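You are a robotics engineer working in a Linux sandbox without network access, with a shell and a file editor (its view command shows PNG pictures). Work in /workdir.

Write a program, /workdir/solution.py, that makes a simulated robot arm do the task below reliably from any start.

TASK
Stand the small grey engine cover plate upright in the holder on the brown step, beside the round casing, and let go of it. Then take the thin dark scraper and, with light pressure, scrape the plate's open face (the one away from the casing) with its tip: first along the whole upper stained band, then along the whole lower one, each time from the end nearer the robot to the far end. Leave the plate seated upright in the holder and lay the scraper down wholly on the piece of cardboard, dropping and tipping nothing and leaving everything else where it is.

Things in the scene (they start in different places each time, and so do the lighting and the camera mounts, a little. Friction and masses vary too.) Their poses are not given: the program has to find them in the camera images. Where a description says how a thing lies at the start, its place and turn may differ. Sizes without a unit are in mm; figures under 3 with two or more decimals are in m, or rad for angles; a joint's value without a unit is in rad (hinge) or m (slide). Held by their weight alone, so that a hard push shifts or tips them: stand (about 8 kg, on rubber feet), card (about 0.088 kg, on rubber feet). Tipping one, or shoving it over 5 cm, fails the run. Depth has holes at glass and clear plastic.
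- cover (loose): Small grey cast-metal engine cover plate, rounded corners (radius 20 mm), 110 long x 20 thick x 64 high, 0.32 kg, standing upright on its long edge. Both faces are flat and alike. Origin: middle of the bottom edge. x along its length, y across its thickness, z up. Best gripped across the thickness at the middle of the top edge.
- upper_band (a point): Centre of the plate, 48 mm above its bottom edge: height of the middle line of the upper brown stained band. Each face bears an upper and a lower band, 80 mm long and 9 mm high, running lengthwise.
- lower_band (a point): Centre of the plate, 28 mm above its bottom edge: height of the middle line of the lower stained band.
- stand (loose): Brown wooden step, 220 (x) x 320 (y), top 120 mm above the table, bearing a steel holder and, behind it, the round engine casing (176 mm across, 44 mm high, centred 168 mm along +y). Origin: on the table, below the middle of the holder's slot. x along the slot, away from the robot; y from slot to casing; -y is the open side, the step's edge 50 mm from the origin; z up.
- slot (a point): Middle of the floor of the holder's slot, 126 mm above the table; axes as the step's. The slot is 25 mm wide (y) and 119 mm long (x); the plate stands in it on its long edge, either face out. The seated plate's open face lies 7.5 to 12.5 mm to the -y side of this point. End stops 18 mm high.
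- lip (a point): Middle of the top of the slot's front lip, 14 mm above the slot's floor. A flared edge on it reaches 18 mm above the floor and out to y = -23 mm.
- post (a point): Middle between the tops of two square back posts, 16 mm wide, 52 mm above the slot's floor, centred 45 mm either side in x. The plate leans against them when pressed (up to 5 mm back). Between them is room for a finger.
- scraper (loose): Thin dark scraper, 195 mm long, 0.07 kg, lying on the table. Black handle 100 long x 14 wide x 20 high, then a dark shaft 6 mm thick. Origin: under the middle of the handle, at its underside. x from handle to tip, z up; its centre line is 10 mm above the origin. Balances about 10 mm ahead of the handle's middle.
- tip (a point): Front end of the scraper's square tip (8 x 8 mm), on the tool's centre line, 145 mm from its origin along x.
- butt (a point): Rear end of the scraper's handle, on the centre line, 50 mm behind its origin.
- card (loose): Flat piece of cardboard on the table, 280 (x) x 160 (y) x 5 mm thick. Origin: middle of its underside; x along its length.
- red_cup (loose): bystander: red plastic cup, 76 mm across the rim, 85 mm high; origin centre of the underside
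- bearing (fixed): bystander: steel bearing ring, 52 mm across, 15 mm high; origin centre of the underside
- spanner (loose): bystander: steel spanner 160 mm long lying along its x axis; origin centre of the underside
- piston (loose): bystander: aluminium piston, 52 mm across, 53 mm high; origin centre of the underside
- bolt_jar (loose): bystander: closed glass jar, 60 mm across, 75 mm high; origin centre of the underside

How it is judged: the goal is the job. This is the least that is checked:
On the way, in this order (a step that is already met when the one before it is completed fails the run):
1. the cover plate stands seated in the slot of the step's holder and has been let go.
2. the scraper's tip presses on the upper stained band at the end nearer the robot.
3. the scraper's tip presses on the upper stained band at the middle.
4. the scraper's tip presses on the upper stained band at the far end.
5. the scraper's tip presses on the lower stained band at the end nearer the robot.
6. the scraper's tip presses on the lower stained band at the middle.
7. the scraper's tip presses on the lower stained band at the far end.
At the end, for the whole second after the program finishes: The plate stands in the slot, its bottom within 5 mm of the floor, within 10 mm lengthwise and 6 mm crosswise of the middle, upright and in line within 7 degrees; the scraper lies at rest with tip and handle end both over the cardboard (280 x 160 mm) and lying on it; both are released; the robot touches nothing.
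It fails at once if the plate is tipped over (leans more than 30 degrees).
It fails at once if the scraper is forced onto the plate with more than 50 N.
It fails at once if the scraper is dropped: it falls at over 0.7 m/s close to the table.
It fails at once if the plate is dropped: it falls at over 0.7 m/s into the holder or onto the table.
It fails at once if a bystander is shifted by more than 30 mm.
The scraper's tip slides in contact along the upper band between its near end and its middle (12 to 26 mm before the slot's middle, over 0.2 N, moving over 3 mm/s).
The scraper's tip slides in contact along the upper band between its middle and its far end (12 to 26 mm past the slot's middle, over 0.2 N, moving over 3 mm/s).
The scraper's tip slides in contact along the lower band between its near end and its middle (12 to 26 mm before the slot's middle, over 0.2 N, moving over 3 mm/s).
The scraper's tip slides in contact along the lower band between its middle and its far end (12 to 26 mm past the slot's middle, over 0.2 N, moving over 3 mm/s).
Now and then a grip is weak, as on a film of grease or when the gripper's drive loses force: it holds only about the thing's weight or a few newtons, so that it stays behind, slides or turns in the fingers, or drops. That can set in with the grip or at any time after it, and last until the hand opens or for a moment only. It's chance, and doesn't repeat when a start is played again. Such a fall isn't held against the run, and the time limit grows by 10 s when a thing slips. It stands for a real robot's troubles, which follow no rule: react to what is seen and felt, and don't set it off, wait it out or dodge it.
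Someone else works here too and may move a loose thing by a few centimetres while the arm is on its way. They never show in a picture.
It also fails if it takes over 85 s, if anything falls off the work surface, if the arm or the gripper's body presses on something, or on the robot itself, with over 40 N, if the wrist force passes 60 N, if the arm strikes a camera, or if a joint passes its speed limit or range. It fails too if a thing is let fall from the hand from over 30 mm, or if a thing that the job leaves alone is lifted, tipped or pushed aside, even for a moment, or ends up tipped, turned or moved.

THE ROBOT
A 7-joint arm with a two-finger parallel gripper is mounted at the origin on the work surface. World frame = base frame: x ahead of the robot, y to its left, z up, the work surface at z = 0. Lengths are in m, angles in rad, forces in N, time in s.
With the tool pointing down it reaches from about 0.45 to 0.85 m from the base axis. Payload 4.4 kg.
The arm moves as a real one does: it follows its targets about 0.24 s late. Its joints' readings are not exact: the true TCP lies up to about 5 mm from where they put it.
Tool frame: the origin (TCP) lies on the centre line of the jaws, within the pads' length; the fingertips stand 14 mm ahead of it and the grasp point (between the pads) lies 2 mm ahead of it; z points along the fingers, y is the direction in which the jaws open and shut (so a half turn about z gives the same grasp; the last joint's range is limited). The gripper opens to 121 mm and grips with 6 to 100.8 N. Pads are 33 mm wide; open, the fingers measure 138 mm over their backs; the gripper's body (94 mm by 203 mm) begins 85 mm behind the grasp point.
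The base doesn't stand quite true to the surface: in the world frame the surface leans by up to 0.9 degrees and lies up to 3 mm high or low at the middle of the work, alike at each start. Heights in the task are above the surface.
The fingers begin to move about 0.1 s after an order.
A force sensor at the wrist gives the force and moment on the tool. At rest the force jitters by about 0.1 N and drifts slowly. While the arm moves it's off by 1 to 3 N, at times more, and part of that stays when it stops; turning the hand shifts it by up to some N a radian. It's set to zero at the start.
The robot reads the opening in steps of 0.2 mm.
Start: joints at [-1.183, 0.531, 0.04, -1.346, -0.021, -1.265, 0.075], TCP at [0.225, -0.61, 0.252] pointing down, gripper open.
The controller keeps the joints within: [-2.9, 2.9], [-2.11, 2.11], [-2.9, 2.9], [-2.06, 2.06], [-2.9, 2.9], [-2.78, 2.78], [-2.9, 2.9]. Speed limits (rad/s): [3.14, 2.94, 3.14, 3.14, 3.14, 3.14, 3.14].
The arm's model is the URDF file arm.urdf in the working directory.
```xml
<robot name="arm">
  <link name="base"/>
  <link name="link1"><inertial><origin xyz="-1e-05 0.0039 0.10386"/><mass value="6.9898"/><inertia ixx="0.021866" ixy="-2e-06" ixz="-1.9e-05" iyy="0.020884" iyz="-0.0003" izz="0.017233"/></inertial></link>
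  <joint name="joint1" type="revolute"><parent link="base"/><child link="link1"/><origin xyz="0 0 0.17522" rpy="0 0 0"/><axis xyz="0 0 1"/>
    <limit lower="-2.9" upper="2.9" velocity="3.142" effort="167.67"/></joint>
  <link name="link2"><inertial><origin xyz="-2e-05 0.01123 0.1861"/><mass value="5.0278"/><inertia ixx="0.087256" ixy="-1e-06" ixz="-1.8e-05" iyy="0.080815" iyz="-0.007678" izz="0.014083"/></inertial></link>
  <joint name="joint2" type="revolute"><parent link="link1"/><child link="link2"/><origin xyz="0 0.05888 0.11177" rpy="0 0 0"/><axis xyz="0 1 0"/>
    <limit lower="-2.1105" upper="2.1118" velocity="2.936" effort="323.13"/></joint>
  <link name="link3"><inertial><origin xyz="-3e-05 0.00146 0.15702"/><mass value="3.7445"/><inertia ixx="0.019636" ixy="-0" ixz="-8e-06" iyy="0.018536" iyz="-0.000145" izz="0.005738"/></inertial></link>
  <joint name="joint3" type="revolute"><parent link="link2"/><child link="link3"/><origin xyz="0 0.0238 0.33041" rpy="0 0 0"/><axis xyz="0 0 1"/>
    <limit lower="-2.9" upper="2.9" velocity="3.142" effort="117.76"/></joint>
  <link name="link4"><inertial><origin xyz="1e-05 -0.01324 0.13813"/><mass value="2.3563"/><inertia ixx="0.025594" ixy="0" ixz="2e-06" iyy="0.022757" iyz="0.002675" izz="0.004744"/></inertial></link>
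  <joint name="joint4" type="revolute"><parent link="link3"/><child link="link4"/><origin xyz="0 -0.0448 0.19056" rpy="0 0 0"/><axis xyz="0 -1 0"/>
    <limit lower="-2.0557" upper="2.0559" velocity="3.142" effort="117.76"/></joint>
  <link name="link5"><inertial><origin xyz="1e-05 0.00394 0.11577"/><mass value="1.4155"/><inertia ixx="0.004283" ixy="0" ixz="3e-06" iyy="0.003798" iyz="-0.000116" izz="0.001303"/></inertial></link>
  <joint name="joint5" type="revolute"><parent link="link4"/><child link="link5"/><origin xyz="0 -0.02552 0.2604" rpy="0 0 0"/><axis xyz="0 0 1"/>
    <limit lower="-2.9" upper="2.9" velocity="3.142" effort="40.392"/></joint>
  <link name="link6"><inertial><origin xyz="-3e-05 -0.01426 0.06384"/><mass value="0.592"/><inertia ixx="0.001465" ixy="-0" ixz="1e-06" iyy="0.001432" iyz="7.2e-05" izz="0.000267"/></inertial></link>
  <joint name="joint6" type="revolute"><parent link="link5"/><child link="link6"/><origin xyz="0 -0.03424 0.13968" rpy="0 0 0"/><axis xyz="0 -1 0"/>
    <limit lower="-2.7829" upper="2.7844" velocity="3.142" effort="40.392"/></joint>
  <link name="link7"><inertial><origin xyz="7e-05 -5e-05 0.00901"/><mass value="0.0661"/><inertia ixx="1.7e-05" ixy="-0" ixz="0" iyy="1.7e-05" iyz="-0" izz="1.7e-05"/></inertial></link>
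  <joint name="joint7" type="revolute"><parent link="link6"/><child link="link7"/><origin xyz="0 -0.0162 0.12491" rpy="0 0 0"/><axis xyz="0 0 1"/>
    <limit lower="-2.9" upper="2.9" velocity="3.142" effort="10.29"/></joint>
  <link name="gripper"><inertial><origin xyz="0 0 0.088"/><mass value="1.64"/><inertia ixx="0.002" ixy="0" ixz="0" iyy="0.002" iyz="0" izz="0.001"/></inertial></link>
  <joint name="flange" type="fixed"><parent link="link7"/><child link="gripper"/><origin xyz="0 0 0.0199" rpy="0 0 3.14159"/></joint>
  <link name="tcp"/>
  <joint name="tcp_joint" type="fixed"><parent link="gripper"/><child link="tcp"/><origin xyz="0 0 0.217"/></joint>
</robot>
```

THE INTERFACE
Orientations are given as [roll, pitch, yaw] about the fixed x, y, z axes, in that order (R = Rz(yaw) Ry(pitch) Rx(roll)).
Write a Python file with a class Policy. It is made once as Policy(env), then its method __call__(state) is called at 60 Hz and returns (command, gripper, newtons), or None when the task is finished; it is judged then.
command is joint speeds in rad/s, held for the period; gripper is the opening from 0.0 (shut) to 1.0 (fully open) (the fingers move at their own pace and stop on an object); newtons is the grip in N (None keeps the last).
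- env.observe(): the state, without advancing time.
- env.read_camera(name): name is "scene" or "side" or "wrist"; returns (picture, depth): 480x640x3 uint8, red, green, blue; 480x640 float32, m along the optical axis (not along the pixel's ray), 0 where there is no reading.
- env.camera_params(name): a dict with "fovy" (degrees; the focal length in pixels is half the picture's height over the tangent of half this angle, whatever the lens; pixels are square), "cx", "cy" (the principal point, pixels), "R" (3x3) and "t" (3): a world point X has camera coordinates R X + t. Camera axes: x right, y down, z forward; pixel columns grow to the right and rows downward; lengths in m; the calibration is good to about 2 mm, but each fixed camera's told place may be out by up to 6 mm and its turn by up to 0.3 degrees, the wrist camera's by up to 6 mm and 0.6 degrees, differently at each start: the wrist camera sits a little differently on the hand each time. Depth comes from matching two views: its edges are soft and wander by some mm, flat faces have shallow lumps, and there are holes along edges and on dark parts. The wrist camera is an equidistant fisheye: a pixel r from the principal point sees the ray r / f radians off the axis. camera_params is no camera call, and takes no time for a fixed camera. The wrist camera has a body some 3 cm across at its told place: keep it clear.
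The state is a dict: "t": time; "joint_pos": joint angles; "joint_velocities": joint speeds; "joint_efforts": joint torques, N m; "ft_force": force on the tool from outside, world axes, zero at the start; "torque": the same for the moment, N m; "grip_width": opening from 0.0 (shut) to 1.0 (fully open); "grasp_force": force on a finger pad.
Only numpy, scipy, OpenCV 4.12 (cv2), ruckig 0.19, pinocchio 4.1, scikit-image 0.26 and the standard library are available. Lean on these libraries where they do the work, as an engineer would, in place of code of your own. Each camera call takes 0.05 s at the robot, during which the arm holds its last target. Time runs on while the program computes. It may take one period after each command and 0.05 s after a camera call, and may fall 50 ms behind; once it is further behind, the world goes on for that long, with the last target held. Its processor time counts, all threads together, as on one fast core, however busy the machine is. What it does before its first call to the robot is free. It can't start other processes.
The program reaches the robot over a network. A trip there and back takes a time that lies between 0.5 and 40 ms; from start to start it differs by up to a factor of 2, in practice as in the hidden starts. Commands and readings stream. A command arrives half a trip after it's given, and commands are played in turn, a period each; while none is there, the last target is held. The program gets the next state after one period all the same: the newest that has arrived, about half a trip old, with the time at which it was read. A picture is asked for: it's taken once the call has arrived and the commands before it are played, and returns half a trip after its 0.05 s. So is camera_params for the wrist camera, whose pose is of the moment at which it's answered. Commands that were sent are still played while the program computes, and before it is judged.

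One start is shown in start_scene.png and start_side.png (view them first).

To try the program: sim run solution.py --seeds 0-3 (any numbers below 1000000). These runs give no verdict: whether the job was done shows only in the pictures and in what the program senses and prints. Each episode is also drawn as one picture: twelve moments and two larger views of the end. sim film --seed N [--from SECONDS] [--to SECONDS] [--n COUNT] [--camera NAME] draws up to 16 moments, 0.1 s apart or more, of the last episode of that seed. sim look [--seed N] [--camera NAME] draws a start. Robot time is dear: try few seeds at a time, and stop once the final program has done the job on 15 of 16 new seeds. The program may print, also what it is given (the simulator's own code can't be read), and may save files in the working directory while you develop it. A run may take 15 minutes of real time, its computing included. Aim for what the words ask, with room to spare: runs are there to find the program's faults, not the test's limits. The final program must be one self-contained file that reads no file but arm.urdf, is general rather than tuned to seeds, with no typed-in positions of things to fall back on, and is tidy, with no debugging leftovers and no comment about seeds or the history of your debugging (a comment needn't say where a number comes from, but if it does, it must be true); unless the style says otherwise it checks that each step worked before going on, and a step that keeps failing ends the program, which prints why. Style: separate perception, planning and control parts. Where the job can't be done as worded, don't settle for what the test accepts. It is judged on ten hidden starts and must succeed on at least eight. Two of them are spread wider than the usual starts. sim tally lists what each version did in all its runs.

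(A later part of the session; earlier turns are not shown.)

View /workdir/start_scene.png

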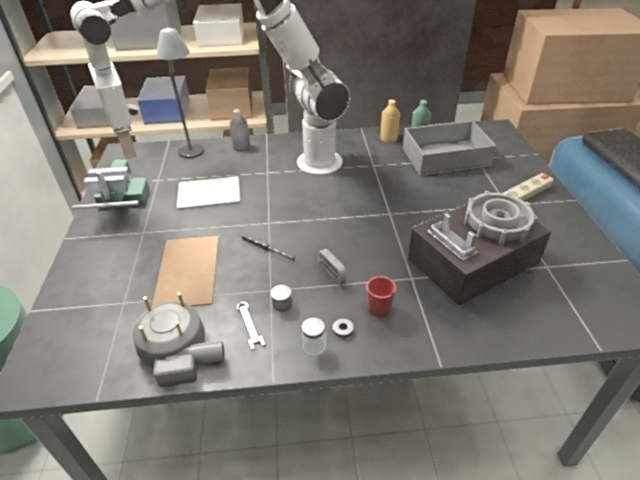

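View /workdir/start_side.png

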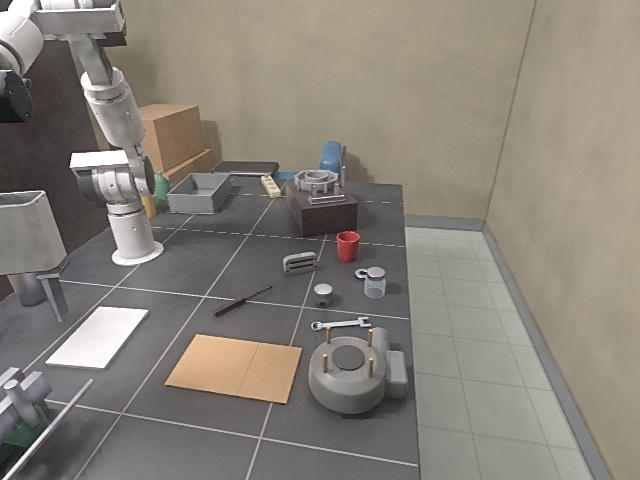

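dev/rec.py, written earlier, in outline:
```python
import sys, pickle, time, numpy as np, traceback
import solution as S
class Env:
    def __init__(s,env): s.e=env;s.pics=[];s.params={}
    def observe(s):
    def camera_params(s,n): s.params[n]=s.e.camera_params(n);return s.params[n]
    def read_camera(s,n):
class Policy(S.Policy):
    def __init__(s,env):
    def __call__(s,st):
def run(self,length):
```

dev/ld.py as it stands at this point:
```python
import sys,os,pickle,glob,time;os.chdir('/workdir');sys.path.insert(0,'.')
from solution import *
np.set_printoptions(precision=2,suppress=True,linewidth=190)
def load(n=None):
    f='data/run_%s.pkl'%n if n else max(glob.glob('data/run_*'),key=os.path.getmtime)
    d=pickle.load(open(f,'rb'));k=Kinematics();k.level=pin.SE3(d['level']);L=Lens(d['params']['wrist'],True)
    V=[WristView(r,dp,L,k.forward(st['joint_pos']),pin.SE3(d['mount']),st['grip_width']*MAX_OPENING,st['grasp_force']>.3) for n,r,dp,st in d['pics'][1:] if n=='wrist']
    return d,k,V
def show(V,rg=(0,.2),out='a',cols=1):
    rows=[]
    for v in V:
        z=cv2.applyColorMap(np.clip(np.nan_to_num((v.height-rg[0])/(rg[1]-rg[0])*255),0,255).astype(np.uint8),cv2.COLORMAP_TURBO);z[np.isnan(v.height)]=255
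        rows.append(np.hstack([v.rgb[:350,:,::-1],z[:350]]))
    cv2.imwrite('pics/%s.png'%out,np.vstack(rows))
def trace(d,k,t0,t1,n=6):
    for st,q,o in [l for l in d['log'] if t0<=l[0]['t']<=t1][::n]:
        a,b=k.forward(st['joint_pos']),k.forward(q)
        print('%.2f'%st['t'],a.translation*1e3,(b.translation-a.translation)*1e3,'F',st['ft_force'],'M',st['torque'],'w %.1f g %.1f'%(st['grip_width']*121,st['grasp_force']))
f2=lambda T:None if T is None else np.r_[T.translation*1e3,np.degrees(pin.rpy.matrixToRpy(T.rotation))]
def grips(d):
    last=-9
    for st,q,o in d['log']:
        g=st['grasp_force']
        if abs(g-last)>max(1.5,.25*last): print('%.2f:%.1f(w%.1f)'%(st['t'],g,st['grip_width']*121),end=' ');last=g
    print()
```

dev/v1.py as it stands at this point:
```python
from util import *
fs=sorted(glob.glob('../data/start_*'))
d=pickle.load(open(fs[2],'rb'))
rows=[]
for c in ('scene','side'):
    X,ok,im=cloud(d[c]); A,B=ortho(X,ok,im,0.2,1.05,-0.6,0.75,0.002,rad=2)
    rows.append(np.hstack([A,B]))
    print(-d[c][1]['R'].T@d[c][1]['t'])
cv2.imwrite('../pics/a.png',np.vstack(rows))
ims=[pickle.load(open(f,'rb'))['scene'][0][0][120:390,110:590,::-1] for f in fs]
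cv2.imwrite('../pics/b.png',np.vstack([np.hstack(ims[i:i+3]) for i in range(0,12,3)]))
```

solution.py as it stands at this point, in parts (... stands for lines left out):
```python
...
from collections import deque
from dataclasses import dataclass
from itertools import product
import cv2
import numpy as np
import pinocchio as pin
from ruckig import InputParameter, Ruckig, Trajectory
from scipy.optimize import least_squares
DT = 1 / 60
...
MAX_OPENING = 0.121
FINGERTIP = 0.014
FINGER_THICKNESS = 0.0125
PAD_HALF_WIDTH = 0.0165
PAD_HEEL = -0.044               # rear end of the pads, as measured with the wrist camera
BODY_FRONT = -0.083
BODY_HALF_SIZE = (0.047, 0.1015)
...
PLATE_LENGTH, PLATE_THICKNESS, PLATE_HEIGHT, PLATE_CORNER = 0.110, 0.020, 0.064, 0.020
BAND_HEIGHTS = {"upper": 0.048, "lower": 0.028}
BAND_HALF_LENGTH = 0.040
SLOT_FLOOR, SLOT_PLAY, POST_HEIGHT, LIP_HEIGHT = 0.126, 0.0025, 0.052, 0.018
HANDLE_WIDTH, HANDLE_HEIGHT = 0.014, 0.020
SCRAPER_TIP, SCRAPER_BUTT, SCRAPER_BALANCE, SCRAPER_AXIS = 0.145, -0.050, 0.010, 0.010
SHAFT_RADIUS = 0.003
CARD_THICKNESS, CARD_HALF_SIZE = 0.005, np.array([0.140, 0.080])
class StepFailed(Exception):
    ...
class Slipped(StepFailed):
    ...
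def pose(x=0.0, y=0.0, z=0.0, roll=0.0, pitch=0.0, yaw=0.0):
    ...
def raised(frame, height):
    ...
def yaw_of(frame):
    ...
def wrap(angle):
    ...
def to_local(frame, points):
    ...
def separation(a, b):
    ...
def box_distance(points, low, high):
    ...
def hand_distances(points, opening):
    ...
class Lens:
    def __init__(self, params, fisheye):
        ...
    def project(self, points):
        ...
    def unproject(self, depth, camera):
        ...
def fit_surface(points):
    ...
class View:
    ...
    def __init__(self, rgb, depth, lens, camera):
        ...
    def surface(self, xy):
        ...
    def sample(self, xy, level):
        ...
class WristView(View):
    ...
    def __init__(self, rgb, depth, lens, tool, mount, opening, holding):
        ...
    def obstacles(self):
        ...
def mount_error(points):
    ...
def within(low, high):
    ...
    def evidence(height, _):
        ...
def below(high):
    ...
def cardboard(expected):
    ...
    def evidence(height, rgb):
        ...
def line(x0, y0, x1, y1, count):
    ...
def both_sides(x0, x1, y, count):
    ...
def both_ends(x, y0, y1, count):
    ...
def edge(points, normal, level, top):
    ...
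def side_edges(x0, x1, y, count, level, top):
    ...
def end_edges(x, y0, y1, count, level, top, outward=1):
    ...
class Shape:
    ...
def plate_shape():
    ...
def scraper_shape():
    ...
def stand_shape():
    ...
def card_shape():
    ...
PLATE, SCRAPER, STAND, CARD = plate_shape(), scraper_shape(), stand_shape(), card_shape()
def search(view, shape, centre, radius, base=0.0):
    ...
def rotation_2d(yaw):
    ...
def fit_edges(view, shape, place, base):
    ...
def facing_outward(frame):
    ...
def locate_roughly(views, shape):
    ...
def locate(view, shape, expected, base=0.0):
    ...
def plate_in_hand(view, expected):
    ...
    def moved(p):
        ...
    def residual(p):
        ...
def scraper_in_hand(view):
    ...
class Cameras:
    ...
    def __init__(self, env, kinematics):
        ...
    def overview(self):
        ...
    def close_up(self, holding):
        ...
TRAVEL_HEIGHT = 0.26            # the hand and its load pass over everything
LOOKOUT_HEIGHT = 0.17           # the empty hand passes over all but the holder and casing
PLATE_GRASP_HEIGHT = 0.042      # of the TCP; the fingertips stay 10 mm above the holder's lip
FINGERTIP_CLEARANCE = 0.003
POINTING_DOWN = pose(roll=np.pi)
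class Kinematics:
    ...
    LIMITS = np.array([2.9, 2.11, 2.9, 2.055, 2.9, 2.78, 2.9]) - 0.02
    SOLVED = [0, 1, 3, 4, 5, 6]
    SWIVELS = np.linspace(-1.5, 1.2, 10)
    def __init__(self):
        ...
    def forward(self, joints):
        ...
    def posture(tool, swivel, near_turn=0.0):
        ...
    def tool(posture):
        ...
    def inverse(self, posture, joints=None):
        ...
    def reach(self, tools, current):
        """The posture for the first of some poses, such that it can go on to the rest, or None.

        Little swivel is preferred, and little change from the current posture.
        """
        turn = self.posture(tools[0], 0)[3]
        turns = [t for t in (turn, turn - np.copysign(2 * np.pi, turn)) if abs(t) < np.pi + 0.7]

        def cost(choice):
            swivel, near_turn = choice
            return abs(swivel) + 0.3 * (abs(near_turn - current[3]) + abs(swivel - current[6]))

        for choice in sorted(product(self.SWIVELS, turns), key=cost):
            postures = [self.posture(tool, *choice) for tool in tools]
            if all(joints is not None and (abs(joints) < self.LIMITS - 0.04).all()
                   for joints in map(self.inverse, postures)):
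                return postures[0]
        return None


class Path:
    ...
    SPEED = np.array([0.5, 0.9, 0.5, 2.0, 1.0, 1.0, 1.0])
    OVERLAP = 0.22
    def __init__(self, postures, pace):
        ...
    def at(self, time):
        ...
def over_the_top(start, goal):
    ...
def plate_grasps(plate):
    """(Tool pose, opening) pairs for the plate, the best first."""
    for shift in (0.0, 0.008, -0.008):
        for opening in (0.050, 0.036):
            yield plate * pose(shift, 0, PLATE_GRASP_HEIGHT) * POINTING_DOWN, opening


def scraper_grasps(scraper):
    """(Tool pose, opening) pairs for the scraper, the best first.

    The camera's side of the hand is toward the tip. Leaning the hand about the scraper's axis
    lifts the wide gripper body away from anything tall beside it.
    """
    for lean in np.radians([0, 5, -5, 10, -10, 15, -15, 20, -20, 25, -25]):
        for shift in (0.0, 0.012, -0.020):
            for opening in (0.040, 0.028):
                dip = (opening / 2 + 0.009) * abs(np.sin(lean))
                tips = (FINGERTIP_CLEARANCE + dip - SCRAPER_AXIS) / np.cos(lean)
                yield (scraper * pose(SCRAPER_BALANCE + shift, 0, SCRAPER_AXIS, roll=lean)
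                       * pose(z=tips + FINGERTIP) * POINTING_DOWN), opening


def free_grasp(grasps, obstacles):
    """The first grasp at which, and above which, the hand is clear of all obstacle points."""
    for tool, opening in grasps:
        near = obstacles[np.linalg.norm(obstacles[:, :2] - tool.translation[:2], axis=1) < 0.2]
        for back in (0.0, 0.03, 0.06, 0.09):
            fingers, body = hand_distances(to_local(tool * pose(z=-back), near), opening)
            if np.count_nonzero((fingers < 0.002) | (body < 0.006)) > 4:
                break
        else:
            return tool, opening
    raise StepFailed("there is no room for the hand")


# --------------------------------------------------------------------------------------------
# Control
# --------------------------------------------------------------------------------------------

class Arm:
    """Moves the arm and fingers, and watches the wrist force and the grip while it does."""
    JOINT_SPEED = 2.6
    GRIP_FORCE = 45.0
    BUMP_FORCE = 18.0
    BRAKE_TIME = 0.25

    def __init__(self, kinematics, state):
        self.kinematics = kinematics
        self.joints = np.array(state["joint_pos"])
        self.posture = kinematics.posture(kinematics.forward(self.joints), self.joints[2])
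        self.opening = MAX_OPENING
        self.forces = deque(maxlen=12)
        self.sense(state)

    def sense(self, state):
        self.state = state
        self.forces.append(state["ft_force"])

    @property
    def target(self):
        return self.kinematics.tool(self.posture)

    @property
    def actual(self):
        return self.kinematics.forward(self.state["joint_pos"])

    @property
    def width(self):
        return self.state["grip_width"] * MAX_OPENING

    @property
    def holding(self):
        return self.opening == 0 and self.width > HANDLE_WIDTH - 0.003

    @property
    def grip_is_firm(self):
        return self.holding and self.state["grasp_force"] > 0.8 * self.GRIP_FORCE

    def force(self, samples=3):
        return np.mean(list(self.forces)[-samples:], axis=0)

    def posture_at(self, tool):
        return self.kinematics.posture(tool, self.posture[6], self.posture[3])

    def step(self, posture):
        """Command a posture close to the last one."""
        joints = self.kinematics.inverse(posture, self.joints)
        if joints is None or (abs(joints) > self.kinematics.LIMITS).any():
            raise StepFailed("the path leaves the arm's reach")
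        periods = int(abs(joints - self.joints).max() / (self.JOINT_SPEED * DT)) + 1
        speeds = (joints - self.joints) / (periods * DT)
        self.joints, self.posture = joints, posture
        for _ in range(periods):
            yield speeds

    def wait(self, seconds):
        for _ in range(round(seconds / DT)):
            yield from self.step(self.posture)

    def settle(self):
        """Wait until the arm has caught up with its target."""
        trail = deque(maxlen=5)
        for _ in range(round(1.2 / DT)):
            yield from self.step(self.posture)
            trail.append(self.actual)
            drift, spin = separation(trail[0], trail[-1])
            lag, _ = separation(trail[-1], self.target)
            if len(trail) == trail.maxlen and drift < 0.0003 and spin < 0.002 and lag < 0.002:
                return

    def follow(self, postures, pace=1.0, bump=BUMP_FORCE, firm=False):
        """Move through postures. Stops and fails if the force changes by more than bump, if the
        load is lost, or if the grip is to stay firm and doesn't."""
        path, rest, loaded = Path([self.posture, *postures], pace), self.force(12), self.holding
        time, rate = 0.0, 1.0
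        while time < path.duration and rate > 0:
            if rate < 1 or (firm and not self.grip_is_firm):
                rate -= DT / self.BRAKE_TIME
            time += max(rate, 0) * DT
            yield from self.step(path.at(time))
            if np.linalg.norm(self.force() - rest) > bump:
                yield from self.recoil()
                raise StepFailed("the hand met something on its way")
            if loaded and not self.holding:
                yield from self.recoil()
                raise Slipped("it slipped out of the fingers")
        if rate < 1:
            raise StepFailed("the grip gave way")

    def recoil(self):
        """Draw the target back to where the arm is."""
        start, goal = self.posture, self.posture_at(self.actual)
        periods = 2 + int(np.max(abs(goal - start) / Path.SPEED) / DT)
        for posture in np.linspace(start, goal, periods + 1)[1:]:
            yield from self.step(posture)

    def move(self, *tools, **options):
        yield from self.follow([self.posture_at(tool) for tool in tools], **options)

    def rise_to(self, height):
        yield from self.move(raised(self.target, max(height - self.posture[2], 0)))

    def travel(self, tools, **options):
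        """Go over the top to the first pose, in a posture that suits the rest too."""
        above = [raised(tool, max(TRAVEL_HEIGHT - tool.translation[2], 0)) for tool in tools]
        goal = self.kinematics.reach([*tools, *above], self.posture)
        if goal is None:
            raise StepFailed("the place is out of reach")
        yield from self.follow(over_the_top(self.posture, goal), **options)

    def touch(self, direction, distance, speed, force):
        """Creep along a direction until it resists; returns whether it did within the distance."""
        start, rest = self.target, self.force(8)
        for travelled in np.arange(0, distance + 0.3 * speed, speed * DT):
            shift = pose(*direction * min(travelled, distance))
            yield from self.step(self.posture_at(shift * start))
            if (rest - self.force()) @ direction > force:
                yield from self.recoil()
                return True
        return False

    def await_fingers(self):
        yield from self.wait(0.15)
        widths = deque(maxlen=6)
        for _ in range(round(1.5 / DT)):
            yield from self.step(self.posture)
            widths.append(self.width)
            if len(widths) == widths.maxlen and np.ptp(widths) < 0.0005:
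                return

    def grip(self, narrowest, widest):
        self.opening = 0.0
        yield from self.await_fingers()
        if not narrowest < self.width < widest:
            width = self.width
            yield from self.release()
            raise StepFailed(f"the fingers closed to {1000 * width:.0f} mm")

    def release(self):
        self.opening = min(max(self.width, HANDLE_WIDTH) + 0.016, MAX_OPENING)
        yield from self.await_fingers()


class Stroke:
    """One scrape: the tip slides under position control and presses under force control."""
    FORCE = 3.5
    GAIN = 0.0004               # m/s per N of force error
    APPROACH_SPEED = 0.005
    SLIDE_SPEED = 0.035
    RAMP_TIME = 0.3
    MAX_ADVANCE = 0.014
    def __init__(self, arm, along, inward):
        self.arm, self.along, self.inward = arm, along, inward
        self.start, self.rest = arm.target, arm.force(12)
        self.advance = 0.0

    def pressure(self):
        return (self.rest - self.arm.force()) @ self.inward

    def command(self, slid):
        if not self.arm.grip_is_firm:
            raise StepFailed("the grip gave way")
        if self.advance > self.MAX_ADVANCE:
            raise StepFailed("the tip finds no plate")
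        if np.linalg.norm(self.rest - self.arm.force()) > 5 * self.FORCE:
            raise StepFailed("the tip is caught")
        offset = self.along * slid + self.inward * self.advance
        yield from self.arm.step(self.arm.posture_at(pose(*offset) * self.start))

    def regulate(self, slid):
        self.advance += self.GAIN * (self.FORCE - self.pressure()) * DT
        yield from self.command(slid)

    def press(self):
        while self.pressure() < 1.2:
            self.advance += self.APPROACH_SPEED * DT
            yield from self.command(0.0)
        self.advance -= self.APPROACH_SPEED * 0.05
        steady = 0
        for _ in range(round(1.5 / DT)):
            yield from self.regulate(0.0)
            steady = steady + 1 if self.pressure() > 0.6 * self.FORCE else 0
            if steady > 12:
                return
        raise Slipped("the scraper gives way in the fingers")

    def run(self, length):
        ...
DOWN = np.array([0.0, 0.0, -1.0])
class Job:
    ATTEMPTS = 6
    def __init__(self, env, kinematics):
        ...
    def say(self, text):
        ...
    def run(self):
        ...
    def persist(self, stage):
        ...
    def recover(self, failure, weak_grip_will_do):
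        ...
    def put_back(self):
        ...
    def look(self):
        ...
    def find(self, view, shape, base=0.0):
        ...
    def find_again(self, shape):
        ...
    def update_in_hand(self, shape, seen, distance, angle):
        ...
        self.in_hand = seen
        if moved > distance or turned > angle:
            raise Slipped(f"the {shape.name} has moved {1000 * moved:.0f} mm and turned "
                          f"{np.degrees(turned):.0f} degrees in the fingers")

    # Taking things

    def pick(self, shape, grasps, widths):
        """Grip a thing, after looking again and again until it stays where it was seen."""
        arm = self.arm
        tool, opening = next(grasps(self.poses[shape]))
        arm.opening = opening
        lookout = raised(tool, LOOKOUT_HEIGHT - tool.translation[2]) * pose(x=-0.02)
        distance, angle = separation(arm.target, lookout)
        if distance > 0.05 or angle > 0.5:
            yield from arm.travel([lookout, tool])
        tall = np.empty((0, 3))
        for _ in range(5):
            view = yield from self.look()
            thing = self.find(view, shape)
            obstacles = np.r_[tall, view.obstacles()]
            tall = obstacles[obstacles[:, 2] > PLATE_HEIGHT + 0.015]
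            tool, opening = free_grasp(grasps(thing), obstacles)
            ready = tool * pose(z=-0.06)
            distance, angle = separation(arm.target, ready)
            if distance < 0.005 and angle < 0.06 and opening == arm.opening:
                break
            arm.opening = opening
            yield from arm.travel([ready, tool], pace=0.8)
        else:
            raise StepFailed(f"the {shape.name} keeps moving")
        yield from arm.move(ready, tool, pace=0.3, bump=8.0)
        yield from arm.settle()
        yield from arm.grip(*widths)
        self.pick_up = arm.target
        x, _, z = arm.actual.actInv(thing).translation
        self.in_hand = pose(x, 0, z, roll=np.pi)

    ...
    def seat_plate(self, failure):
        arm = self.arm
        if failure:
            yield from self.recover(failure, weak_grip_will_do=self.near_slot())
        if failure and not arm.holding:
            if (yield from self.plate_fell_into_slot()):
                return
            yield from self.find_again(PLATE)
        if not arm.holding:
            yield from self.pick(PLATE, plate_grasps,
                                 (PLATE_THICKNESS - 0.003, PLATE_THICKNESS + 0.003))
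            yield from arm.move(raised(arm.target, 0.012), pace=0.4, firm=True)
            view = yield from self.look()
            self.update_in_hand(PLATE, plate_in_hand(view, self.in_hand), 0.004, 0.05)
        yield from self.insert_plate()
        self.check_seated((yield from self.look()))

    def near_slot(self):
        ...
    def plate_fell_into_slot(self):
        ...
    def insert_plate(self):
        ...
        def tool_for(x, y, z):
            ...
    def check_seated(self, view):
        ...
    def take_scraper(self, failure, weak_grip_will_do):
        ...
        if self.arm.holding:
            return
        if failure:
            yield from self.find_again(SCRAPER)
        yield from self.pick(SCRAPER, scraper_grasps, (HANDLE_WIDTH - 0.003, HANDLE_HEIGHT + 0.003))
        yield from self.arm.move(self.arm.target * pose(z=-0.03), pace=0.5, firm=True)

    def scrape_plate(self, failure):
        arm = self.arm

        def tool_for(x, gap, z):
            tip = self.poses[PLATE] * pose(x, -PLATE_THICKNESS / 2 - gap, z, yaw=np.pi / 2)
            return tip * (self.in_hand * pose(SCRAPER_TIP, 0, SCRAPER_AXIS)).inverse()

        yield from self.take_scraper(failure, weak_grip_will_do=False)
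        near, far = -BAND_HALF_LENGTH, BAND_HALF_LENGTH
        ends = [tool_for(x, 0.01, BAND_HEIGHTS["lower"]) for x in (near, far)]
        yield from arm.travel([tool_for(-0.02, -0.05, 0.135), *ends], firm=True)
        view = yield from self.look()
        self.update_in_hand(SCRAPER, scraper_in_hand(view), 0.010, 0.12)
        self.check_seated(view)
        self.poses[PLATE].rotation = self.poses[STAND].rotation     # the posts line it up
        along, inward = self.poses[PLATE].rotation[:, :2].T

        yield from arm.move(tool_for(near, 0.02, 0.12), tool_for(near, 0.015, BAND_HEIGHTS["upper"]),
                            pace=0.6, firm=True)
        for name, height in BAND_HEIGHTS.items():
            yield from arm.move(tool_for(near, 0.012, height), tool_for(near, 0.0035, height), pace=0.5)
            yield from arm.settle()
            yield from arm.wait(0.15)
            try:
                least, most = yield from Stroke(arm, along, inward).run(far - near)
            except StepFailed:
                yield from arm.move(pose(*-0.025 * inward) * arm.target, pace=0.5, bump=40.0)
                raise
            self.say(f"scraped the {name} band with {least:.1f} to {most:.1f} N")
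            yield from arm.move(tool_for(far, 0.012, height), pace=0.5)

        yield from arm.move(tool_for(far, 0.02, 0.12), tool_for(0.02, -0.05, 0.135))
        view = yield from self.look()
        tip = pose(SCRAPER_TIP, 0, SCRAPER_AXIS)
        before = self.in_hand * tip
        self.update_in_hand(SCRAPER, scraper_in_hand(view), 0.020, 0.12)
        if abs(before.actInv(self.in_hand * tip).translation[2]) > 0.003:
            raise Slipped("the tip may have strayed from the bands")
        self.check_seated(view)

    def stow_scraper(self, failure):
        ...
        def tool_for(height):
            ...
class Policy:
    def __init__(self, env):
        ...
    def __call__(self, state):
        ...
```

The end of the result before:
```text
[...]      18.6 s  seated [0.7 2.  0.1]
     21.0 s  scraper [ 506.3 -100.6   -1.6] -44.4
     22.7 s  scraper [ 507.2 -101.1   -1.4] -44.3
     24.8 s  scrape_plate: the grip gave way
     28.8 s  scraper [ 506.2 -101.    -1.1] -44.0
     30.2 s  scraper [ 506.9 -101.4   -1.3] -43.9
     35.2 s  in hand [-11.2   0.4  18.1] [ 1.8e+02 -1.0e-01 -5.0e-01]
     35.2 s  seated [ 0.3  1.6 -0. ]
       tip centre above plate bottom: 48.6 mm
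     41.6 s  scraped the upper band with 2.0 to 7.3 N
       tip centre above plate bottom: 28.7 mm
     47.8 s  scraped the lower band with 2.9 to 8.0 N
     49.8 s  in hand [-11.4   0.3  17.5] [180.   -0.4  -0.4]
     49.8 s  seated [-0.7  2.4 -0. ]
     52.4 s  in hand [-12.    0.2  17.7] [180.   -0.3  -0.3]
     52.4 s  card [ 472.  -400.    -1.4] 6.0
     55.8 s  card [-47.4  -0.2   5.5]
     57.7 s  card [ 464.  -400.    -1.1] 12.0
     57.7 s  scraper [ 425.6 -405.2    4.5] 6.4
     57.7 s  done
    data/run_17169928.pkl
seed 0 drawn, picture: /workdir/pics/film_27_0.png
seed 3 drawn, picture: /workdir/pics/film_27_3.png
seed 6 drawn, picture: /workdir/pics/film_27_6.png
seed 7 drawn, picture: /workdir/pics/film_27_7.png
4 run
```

```bash
cd /workdir; sim film --seed 0 --from 21 --to 32 --n 12 --camera scene; cat > dev/fp.py <<'E'
exec(open('dev/ld.py').read())
A=np.full((900,1400,3),255,np.uint8)
for r,(n,t0) in enumerate([a.split(':') for a in sys.argv[1:]]):
    d=pickle.load(open('data/run_%s.pkl'%n,'rb'));k=Kinematics();t0=float(t0)
    L=[l for l in d['log'] if t0<l[0]['t']<t0+12];T=k.forward(L[200][1]);ax=T.rotation[:,0];al=T.rotation[:,1]
    t=np.array([l[0]['t']-t0 for l in L]);F=np.array([-l[0]['ft_force']@ax for l in L]);F-=np.percentile(F,15)
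    c=np.array([(k.forward(l[1]).translation-T.translation)@ax for l in L])*1e3;a=np.array([(k.forward(l[0]['joint_pos']).translation-T.translation)@ax for l in L])*1e3
    s=np.array([(k.forward(l[0]['joint_pos']).translation-T.translation)@al for l in L])*100
    for g in range(0,10,2): cv2.line(A,(0,r*300+250-g*25),(1400,r*300+250-g*25),(210,210,210))
    for y,col in((F,(0,0,255)),(c*3+4,(255,0,0)),(a*3+4,(0,160,0)),(s/2+4,(0,0,0))):
        cv2.polylines(A,[np.c_[t*116,r*300+250-np.clip(y,-1.5,9.9)*25].astype(np.int32)],False,col)
cv2.imwrite('pics/a.png',A)
E
python3 dev/fp.py 17169928:36.5 17151880:30.5 17137787:29
```

View /workdir/pics/a.png

View /workdir/pics/part_2_0.png

```text
picture: /workdir/pics/part_2_0.png
```

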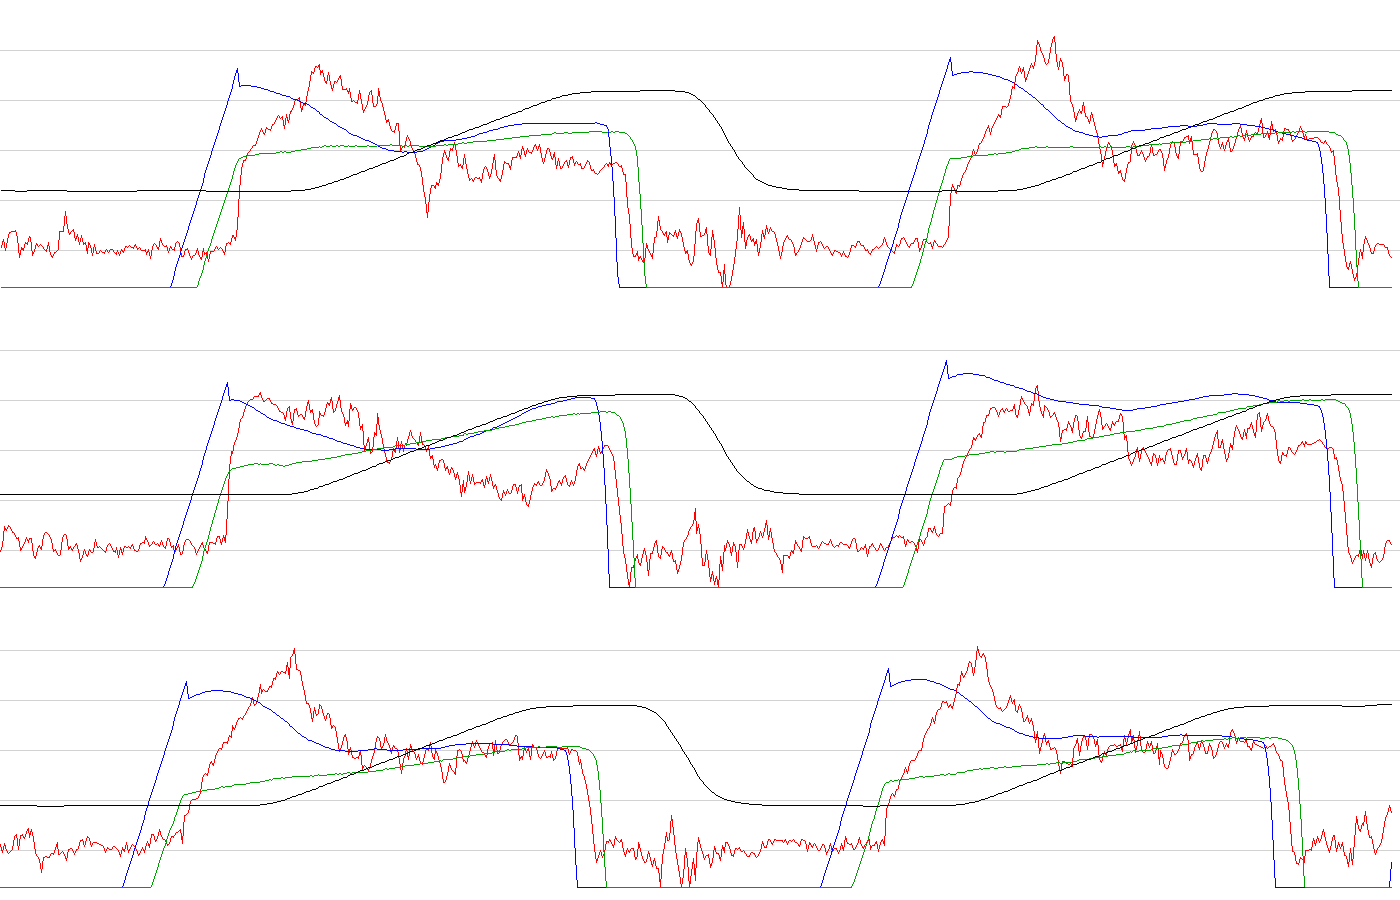

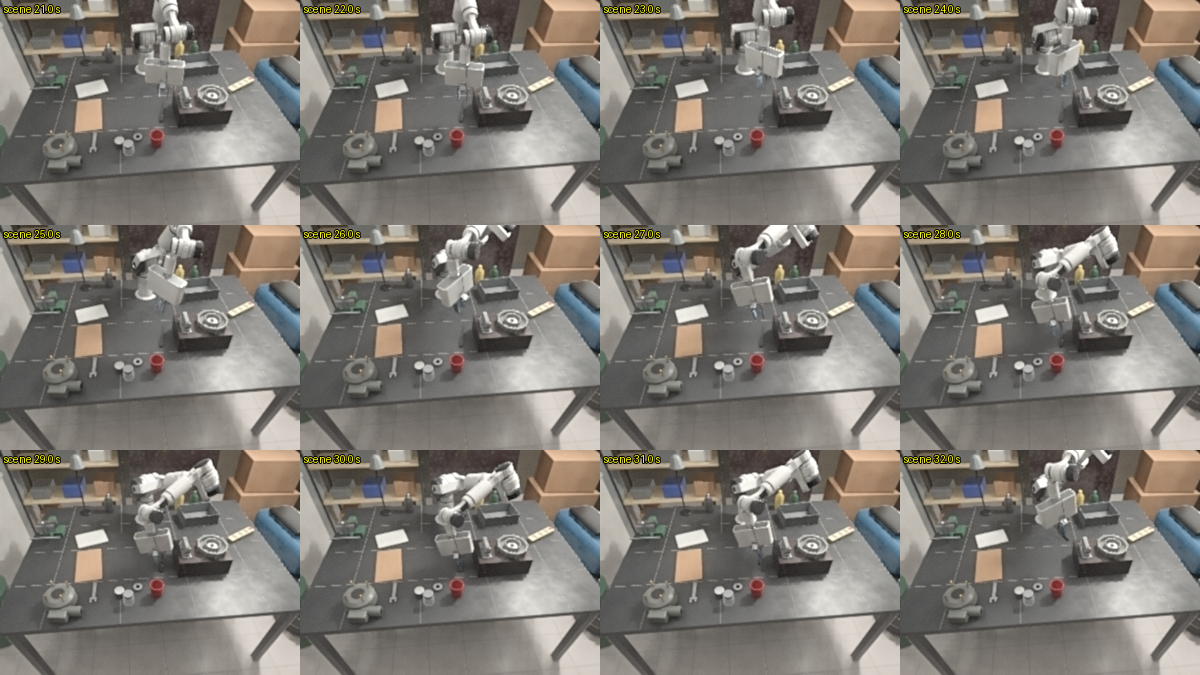

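```bash
cd /workdir; python3 - <<'E'
s=open('solution.py').read()
def rep(a,b):
    global s
    assert s.count(a)>=1,a
    s=s.replace(a,b)
def between(a,b,new):
    global s
    i=s.index(a);j=s.index(b,i);s=s[:i]+new+s[j:]
between("    for shift in (0.0, 0.008, -0.008):","def scraper_grasps",'''    for lean, extra_height in product(np.radians([0, 8, -8]), (0.0, 0.009, 0.017)):
        for shift, opening in product((0.0, 0.008, -0.008), (0.050, 0.036)):
            yield (plate * pose(shift, roll=lean) * pose(z=PLATE_GRASP_HEIGHT + extra_height)
                   * POINTING_DOWN), opening


''')
rep("20, -20, 25, -25]","20, -20, 25, -25, 30, -30]")
rep('''    GAIN = 0.0004               # m/s per N of force error
''','''    INTEGRAL_GAIN = 0.0004      # m/s per N of force error
    PROPORTIONAL_GAIN = 0.00006  # m per N
''')
rep("    def command(self, slid):","    def command(self, slid, give=0.0):")
rep("self.inward * self.advance\n","self.inward * (self.advance - give)\n")
rep('''        self.advance += self.GAIN * (self.FORCE - self.pressure()) * DT
        yield from self.command(slid)
''','''        excess = self.pressure() - self.FORCE
        self.advance -= self.INTEGRAL_GAIN * excess * DT
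        yield from self.command(slid, self.PROPORTIONAL_GAIN * excess)
''')
rep("        self.advance -= self.APPROACH_SPEED * 0.05\n","        self.advance -= self.APPROACH_SPEED * 0.15     # most of the target's lead over the arm\n")
open('solution.py','w').write(s)
E
cat > dev/dry.py <<'E'
exec(open('dev/ld.py').read())
import solution as S, collections
class Cam:
    def __init__(s,env,k): pass
    def overview(s): return []
    def close_up(s,h): return s
    def obstacles(s): return OBS
S.Cameras=Cam
S.locate_roughly=lambda v,sh:TRUE[sh]
def loc(v,sh,exp,base=0):
    if base: return exp.copy()
    return pose(.01,.01,yaw=.03)*TRUE[sh] if sh is not S.STAND else TRUE[sh].copy()
S.locate=loc
S.plate_in_hand=lambda v,e:e
S.scraper_in_hand=lambda v:J.in_hand
def touch(s,d,dist,*a):
    yield from s.move(pose(*d*dist*.5)*s.target);return True
S.Arm.touch=touch
def run(s,l):
    yield from s.arm.move(pose(*s.along*l)*s.arm.target);return 1,1
S.Stroke.run=run
S.Job.say=lambda s,t:MSG.append(t) if ':' in t else None
S.Job.ATTEMPTS=1
rng=np.random.default_rng(int(sys.argv[1]));res=collections.Counter();ts=[]
def polar(r0,r1,y0,y1):
    while 1:
        x,y=rng.uniform(.3,.8),rng.uniform(y0,y1)
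        if r0<np.hypot(x,y)<r1: return x,y
for n in range(int(sys.argv[2])):
    while 1:
        st=pose(*polar(.44,.78,.08,.45),yaw=np.radians(rng.uniform(-25,55)))
        TRUE={S.STAND:st,S.PLATE:S.facing_outward(pose(*polar(.42,.78,-.35,.15),yaw=rng.uniform(-3.14,3.14))),S.SCRAPER:pose(*polar(.41,.75,-.35,.15),yaw=rng.uniform(-3.14,3.14)),S.CARD:S.facing_outward(pose(*polar(.47,.8,-.55,-.2),yaw=rng.uniform(-.5,.5)))}
        if all(st.actInv(TRUE[k]*pose(e)).translation[1]<-.11 for k,es in((S.PLATE,(-.055,.055)),(S.SCRAPER,(-.05,.145))) for e in es): break
    g=np.array([(x,y,.12) for x in np.arange(-.11,.11,.005) for y in np.arange(-.05,.1,.005)]+[(x,-.023,.144) for x in np.arange(-.065,.065,.003)]+[(x,.016,.178) for x in np.arange(-.05,.05,.003)]);OBS=to_local(st.inverse(),g)
    state=dict(t=0,joint_pos=np.array([-1.183,0.531,0.04,-1.346,-0.021,-1.265,0.075]),ft_force=np.zeros(3),grip_width=1,grasp_force=45)
    class Env: observe=lambda s:state
    MSG=[];P=S.Policy(Env());J=P.job;vm=0;grips=0;last=1;zmin=9
    while (r:=P(state)):
        state['joint_pos']=state['joint_pos']+r[0]/60;state['t']+=1/60;vm=max(vm,abs(r[0]).max())
        if r[1]==0 and last: grips+=1
        last=r[1];state['grip_width']=r[1] or (.02 if grips==1 else .014)/.121
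    ts.append(state['t'])
    if MSG: print(MSG[0],'t=%.1f'%state['t'],state['joint_pos'],J.arm.posture,*[f2(TRUE[k])[[0,1,5]].round() for k in TRUE])
    res[MSG[0] if MSG else 'ok']+=1
print(res,np.percentile(ts,[50,90,100]))
E
for i in 1 2 3 4; do OMP_NUM_THREADS=1 python3 dev/dry.py $i 60 > /tmp/dry$i & done; wait; cat /tmp/dry?
```

```text
scrape_plate: the place is out of reach t=18.8 [-0.23  0.65  0.   -1.75 -0.   -0.75 -0.76] [ 0.59 -0.29  0.05  0.82  0.    0.    0.  ] [409. 264. -17.] [557.  46.  -1.] [ 538. -202.   29.] [ 486. -509.    1.]
Counter({'ok': 59, 'scrape_plate: the place is out of reach': 1}) [32.85 33.98 35.17]
scrape_plate: the place is out of reach t=18.1 [ 0.11  0.73  0.   -1.57 -0.   -0.84  1.56] [ 0.65  0.06  0.05 -1.5   0.    0.    0.  ] [395. 255. -10.] [700. -43. -78.] [636.  17. -84.] [ 377. -399.    6.]
scrape_plate: the place is out of reach t=13.5 [ 0.52  0.69  0.   -1.06  0.   -1.39  0.47] [ 0.73  0.47  0.26 -0.42  0.    0.    0.  ] [688. 328.   3.] [ 548. -225.   34.] [ 393. -126.  128.] [ 629. -339.  -22.]
scrape_plate: the place is out of reach t=18.3 [-0.32  0.88  0.   -1.24 -0.   -1.02  2.51] [ 0.75 -0.37  0.05 -2.46 -0.    0.    0.  ] [711. 309.  51.] [767. 116.  12.] [ 685. -299. -164.] [ 693. -314.   26.]
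scrape_plate: the place is out of reach t=13.6 [ 0.69  0.36  0.   -1.61  0.   -1.17  0.17] [ 0.55  0.62  0.26 -0.1   0.    0.    0.  ] [485. 342.  30.] [ 703. -292.   17.] [ 359. -213.   96.] [ 479. -262.   13.]
scrape_plate: the place is out of reach t=13.6 [ 0.81  0.49  0.   -1.41  0.   -1.25  0.66] [ 0.62  0.74  0.26 -0.6   0.    0.    0.  ] [498. 429.   8.] [595. 112. -20.] [438. -66. 117.] [ 442. -292.   -1.]
scrape_plate: the place is out of reach t=18.9 [ 0.72  0.68 -0.6  -1.94  0.59 -0.7  -0.33] [ 0.46  0.23  0.05 -0.14  0.    0.   -0.6 ] [325. 350. -21.] [760. -71. -35.] [427.  82.   3.] [ 436. -375.   12.]
Counter({'ok': 54, 'scrape_plate: the place is out of reach': 6}) [32.91 34.6  35.25]
scrape_plate: the place is out of reach t=19.7 [-0.24  0.81  0.   -1.39 -0.   -0.94 -2.34] [ 0.7  -0.29  0.05  2.39 -0.    0.    0.  ] [315. 342.   5.] [ 615. -201.  -93.] [ 661. -241.  119.] [ 629. -311.   18.]
scrape_plate: the place is out of reach t=19.4 [-0.51  0.62  0.   -1.8  -0.   -0.72  1.65] [ 0.57 -0.57  0.05 -1.59  0.    0.    0.  ] [368. 301. -24.] [ 709. -189.   37.] [ 465. -324. -125.] [ 518. -478.  -18.]
scrape_plate: the path leaves the arm's reach t=26.1 [ 0.14  1.3  -0.6   0.12  0.62 -1.94 -1.96] [ 0.87  0.14  0.25  2.03  0.    0.   -0.6 ] [733. 233.  34.] [ 698. -337.  -43.] [ 352. -273.  -16.] [ 427. -323.  -18.]
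scrape_plate: the place is out of reach t=13.7 [ 0.83  0.19  0.   -1.85  0.   -1.11  0.83] [ 0.46  0.75  0.26 -0.74  0.    0.    0.  ] [375. 309.   0.] [695. -85. -84.] [428. -65. 139.] [ 596. -201.  -12.]
scrape_plate: the place is out of reach t=13.5 [ 0.73  0.43  0.   -1.5   0.   -1.21  0.75] [ 0.59  0.66  0.26 -0.68  0.    0.    0.  ] [508. 365.  -1.] [601.  41. -58.] [ 316. -349.  104.] [ 707. -300.  -27.]
Counter({'ok': 55, 'scrape_plate: the place is out of reach': 4, "scrape_plate: the path leaves the arm's reach": 1}) [32.71 34.24 35.48]
scrape_plate: the place is out of reach t=18.9 [ 0.19  0.77  0.   -1.48 -0.   -0.89  0.84] [ 0.67  0.14  0.05 -0.78  0.    0.    0.  ] [331. 372. -18.] [568.  66.  -5.] [653.  67. -39.] [ 675. -415.   25.]
scrape_plate: the place is out of reach t=13.5 [ 0.56  0.63  0.   -1.16  0.   -1.35  0.76] [ 0.7   0.51  0.26 -0.7   0.    0.    0.  ] [648. 333. -11.] [ 629. -301.   32.] [417.   0. 128.] [ 479. -267.  -26.]
scrape_plate: the place is out of reach t=19.8 [-0.04  0.67 -0.6  -1.97  0.59 -0.68 -1.83] [ 0.45 -0.53  0.05  1.35  0.    0.   -0.6 ] [371. 297. -10.] [414. 136. -57.] [ 361. -255.   45.] [ 595. -515.  -22.]
Counter({'ok': 57, 'scrape_plate: the place is out of reach': 3}) [33.18 34.65 35.5 ]
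```

```bash
cd /workdir; python3 - <<'E'
s=open('solution.py').read()
def rep(a,b):
    global s
    assert s.count(a)>=1,a
    s=s.replace(a,b)
def between(a,b,new):
    global s
    i=s.index(a);j=s.index(b,i);s=s[:i]+new+s[j:]
between("def free_grasp","# ------",'''def has_room(tool, opening, obstacles):
    """Whether the hand is clear of all obstacle points at a grasp and on its way there."""
    near = obstacles[np.linalg.norm(obstacles[:, :2] - tool.translation[:2], axis=1) < 0.2]
    for back in (0.0, 0.03, 0.06, 0.09):
        fingers, body = hand_distances(to_local(tool * pose(z=-back), near), opening)
        if np.count_nonzero((fingers < 0.002) | (body < 0.006)) > 4:
            return False
    return True


def lookout_for(grasp):
    """Where the wrist camera sees all of the thing that is to be grasped."""
    return grasp * pose(-0.02, 0, (grasp.translation[2] - LOOKOUT_HEIGHT) / -grasp.rotation[2, 2])


''')
rep('''        """The posture for the first of some poses, such that it can go on to the rest, or None.

        Little swivel is preferred, and little change from the current posture.
        """
''','''        """The posture for the first of some poses that also suits the rest, or None.

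        It must suit them at travel height too. Little swivel is preferred, and little change
        from the current posture.
        """
        tools = [*tools, *(raised(tool, max(TRAVEL_HEIGHT - tool.translation[2], 0)) for tool in tools)]
''')
rep('''            if all(joints is not None and (abs(joints) < self.LIMITS - 0.04).all()
                   for joints in map(self.inverse, postures)):
                return postures[0]
        return None
''','''            if all(map(self.is_comfortable, postures)):
                return postures[0]
        return None

    def is_comfortable(self, posture):
        """Whether all joints are well within their ranges and the elbow is still bent."""
        joints = self.inverse(posture)
        return joints is not None and (abs(joints) < self.LIMITS - 0.04).all() and joints[3] < -0.3
''')
between("        above = [raised(tool, max(","        if goal is None:","        goal = self.kinematics.reach(tools, self.posture)\n")
rep('''    def travel(self, tools''','''    def can_reach(self, tools):
        return self.kinematics.reach(tools, self.posture) is not None

    def travel(self, tools''')
between("    def pick(self, shape","        distance, angle = separation(arm.target, lookout)",'''    def choose_grasp(self, shape, grasps, obstacles):
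        for tool, opening in grasps(self.poses[shape]):
            if has_room(tool, opening, obstacles) and self.arm.can_reach([lookout_for(tool), tool]):
                return tool, opening
        raise StepFailed(f"the hand can't get at the {shape.name}")

    def pick(self, shape, grasps, widths):
        """Grip a thing, after looking again and again until it stays where it was seen."""
        arm = self.arm
        tall = stand_outline(self.poses[STAND])
        tool, arm.opening = self.choose_grasp(shape, grasps, tall)
        lookout = lookout_for(tool)
''')
rep('''        tall = np.empty((0, 3))
''','''        tall = np.empty((0, 3))
''')
rep('''        tall = stand_outline(self.poses[STAND])
        tool, arm.opening = self.choose_grasp(shape, grasps, tall)
''','''        tool, arm.opening = self.choose_grasp(shape, grasps, stand_outline(self.poses[STAND]))
''')
rep("free_grasp(grasps(thing), obstacles)","self.choose_grasp(shape, grasps, obstacles)")
rep('''def lookout_for''','''def stand_outline(stand):
    """Obstacle points along the top edges of the step on its open side."""
    outline = np.vstack([line(-0.11, -0.05, 0.11, -0.05, 110), *both_ends(0.11, -0.05, 0.11, 80)])
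    return to_local(stand.inverse(), np.c_[outline, np.full(len(outline), 0.120)])


def lookout_for''')
between("    def scrape_plate(self","        view = yield from self.look()",'''    def scrape_plate(self, failure):
        arm = self.arm
        near, far = -BAND_HALF_LENGTH, BAND_HALF_LENGTH

        def tool_for(x, gap, z):
            tip = self.poses[PLATE] * pose(x, -PLATE_THICKNESS / 2 - gap, z, lean, 0, np.pi / 2)
            return tip * (self.in_hand * pose(SCRAPER_TIP, 0, SCRAPER_AXIS)).inverse()

        yield from self.take_scraper(failure, weak_grip_will_do=False)
        for lean in np.radians([0, 10, -10, 20, -20]):
            key_poses = [tool_for(x, gap, z) for x in (near, far)
                         for gap, z in ((-0.05, 0.135), (0.025, BAND_HEIGHTS["lower"]))]
            if arm.can_reach(key_poses):
                break
        yield from arm.travel([tool_for(-0.02, -0.05, 0.135), *key_poses], firm=True)
''')
open('solution.py','w').write(s)
E
for i in 1 2 3 4; do OMP_NUM_THREADS=1 python3 dev/dry.py $i 80 > /tmp/dry$i & done; wait; cat /tmp/dry?
```

```text
Counter({'ok': 80}) [32.95 34.3  35.32]
Counter({'ok': 80}) [33.04 34.73 35.97]
Counter({'ok': 80}) [33.23 34.74 38.08]
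Counter({'ok': 80}) [33.13 34.6  35.5 ]
```

```bash
cd /workdir; python3 - <<'E'
s=open('solution.py').read()
def rep(a,b):
    global s
    assert s.count(a)>=1,a
    s=s.replace(a,b)
rep('''                return tool, opening
        raise StepFailed(f"the hand can't get at the {shape.name}")

''','''                return tool, opening
        raise StepFailed(f"the hand can't get at the {shape.name}")

''')
rep('''        tool, arm.opening = self.choose_grasp(shape, grasps, stand_outline(self.poses[STAND]))
''','''        tall = np.empty((0, 3))
        try:
            tool, arm.opening = self.choose_grasp(shape, grasps, stand_outline(self.poses[STAND]))
        except StepFailed:      # the rough poses may overstate how tight it is
            tool, arm.opening = self.choose_grasp(shape, grasps, tall)
''')
rep('''            yield from arm.travel([lookout, tool])
        tall = np.empty((0, 3))
''','''            yield from arm.travel([lookout, tool])
''')
open('solution.py','w').write(s)
E
cat > dev/mkinj.py <<'E'
import sys
T='''
import sys;sys.path.insert(0,'/workdir/dev')
import rec,numpy as np
EV=%s   # (grip number, seconds after it, kind)
class Policy(rec.Policy):
    n=0;t0=None;last=1
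    def __call__(s,st):
        act=[k for n,d,k in EV if n==s.n and s.last==0 and st['t']>s.t0+d]
        st=dict(st)
        if 'weak' in act: st['grasp_force']=3.
        r=super().__call__(st)
        if r is None: return r
        if r[1]==0 and s.last>0: s.n+=1;s.t0=st['t']
        s.last=r[1]
        for n,d,k in EV:
            if k=='drop' and n==s.n and 0<st['t']-s.t0-d<.22: return r[0],st['grip_width']+.01,r[2]
        return r
'''
open('dev/inj_%s.py'%sys.argv[1],'w').write(T%sys.argv[2])
E
python3 dev/mkinj.py a "[(1,2.6,'weak'),(3,2.0,'drop')]"; python3 dev/mkinj.py b "[(1,6.8,'drop'),(2,9.0,'drop')]"
(sim run dev/inj_a.py --seeds 8; sim run dev/inj_b.py --seeds 9) | grep -v "step \[\|posts \|floor "
```

```text
seed 8: ran (68.19 s, 1.11 s of it while the program computed)
  peaks (forces smoothed over 0.04 s; joint_speed as a share of its limit): {'wrist_N': 12.25, 'joint_speed': 0.63}; upsets: ['cover was moved 16 mm at 2.4 s']
  printed:
      3.1 s  plate [ 524.4 -245.8    2.6] 8.3
      4.6 s  plate [ 525.  -245.5    3.1] 8.6
      7.2 s  in hand [-1.   0.  48.1] [180.    0.3   0. ]
      7.2 s  seat_plate: the plate has moved 6 mm and turned 0 degrees in the fingers
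     10.6 s  plate [ 525.4 -246.3    3.2] 8.4
     11.8 s  plate [ 525.9 -245.6    3. ] 7.5
     14.5 s  in hand [-1.9 -0.  42.3] [180.   -0.4   0. ]
     17.8 s  in hand [-2.  -0.  42.3] [180.   -0.5   0. ]
     19.0 s  in hand [-2.2 -0.  42.3] [180.   -0.6   0. ]
     25.8 s  plate [572.6 307.  131.6] 17.7
     25.8 s  seated [0.7 1.9 0.1]
     28.6 s  scraper [ 487.  -109.5    3.4] 95.6
     30.7 s  scraper [ 486.6 -108.3    3.5] 95.5
     34.6 s  scrape_plate: it slipped out of the fingers
     38.4 s  scraper [ 412.9 -111.9    3.3] 110.1
     39.9 s  scraper [ 412.9 -112.1    3.5] 110.1
     44.9 s  in hand [-11.7   0.3  19.1] [ 1.8e+02 -1.0e-01  2.0e-01]
     44.9 s  plate [572.2 307.7 131. ] 17.8
     44.9 s  seated [-0.9  1.9 -0.1]
       tip centre above plate bottom: 48.2 mm
     51.1 s  scraped the upper band with 0.8 to 6.0 N
       tip centre above plate bottom: 28.3 mm
     56.9 s  scraped the lower band with 0.7 to 6.2 N
     58.9 s  in hand [-11.6   0.5  19.7] [1.8e+02 2.0e-01 1.0e-01]
     58.9 s  plate [572.5 308.4 131.2] 17.6
     58.9 s  seated [-0.1  1.9 -0. ]
     61.7 s  in hand [-11.2   0.2  19.8] [180.    0.2   0.3]
     61.7 s  card [ 392.  -456.     1.8] -9.0
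     64.8 s  card [-47.3  -0.2   6.5]
     66.7 s  card [ 376.  -464.     2.3] -9.0
     66.7 s  scraper [ 345.3 -449.7    8. ] -9.0
     66.7 s  done
    data/run_17567233.pkl
seed 8 drawn, picture: /workdir/pics/film_28_8.png
1 run
seed 9: ran (51.58 s, 1.65 s of it while the program computed)
  peaks (forces smoothed over 0.04 s; joint_speed as a share of its limit): {'wrist_N': 36.8, 'joint_speed': 0.64}; upsets: ['cover was moved 22 mm at 2.7 s']
  printed:
      3.4 s  plate [ 449.1 -124.9    2.1] 32.8
      4.8 s  plate [ 448.2 -124.4    2.3] 32.4
      7.3 s  in hand [-0.8 -0.  42.1] [180.    0.3   0. ]
     10.6 s  in hand [-1.  -0.  42.1] [ 1.8e+02 -1.0e-01  0.0e+00]
     11.8 s  in hand [-1.  -0.  42.1] [1.8e+02 1.0e-01 0.0e+00]
     13.2 s  seat_plate: the hand met something on its way
     13.3 s  seat_plate: the hand met something on its way
     13.4 s  seat_plate: it slipped out of the fingers
     15.7 s  plate [511.8 294.5 127.4] 22.5
     15.7 s  seated [ 4.2 -2.4  0.1]
     17.9 s  scraper [456.5  24.4   1.5] -38.8
     19.6 s  scraper [457.4  24.5   1.8] -38.7
     24.8 s  in hand [-11.2  -0.6  18.2] [180.    0.9   0.3]
     24.8 s  plate [509.4 294.6 127.4] 22.4
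     24.8 s  seated [ 2.4 -3.3 -0.1]
     30.4 s  scrape_plate: it slipped out of the fingers
     37.0 s  scrape_plate: the scraper is not where it was
     43.2 s  scrape_plate: the scraper is not where it was
     48.5 s  scrape_plate: the scraper is not where it was
     50.3 s  scrape_plate: the path leaves the arm's reach
     50.3 s  scrape_plate: the path leaves the arm's reach
     50.3 s  giving up: scrape_plate failed 6 times, last because the path leaves the arm's reach
    data/run_17705488.pkl
seed 9 drawn, picture: /workdir/pics/film_29_9.png
1 run
```

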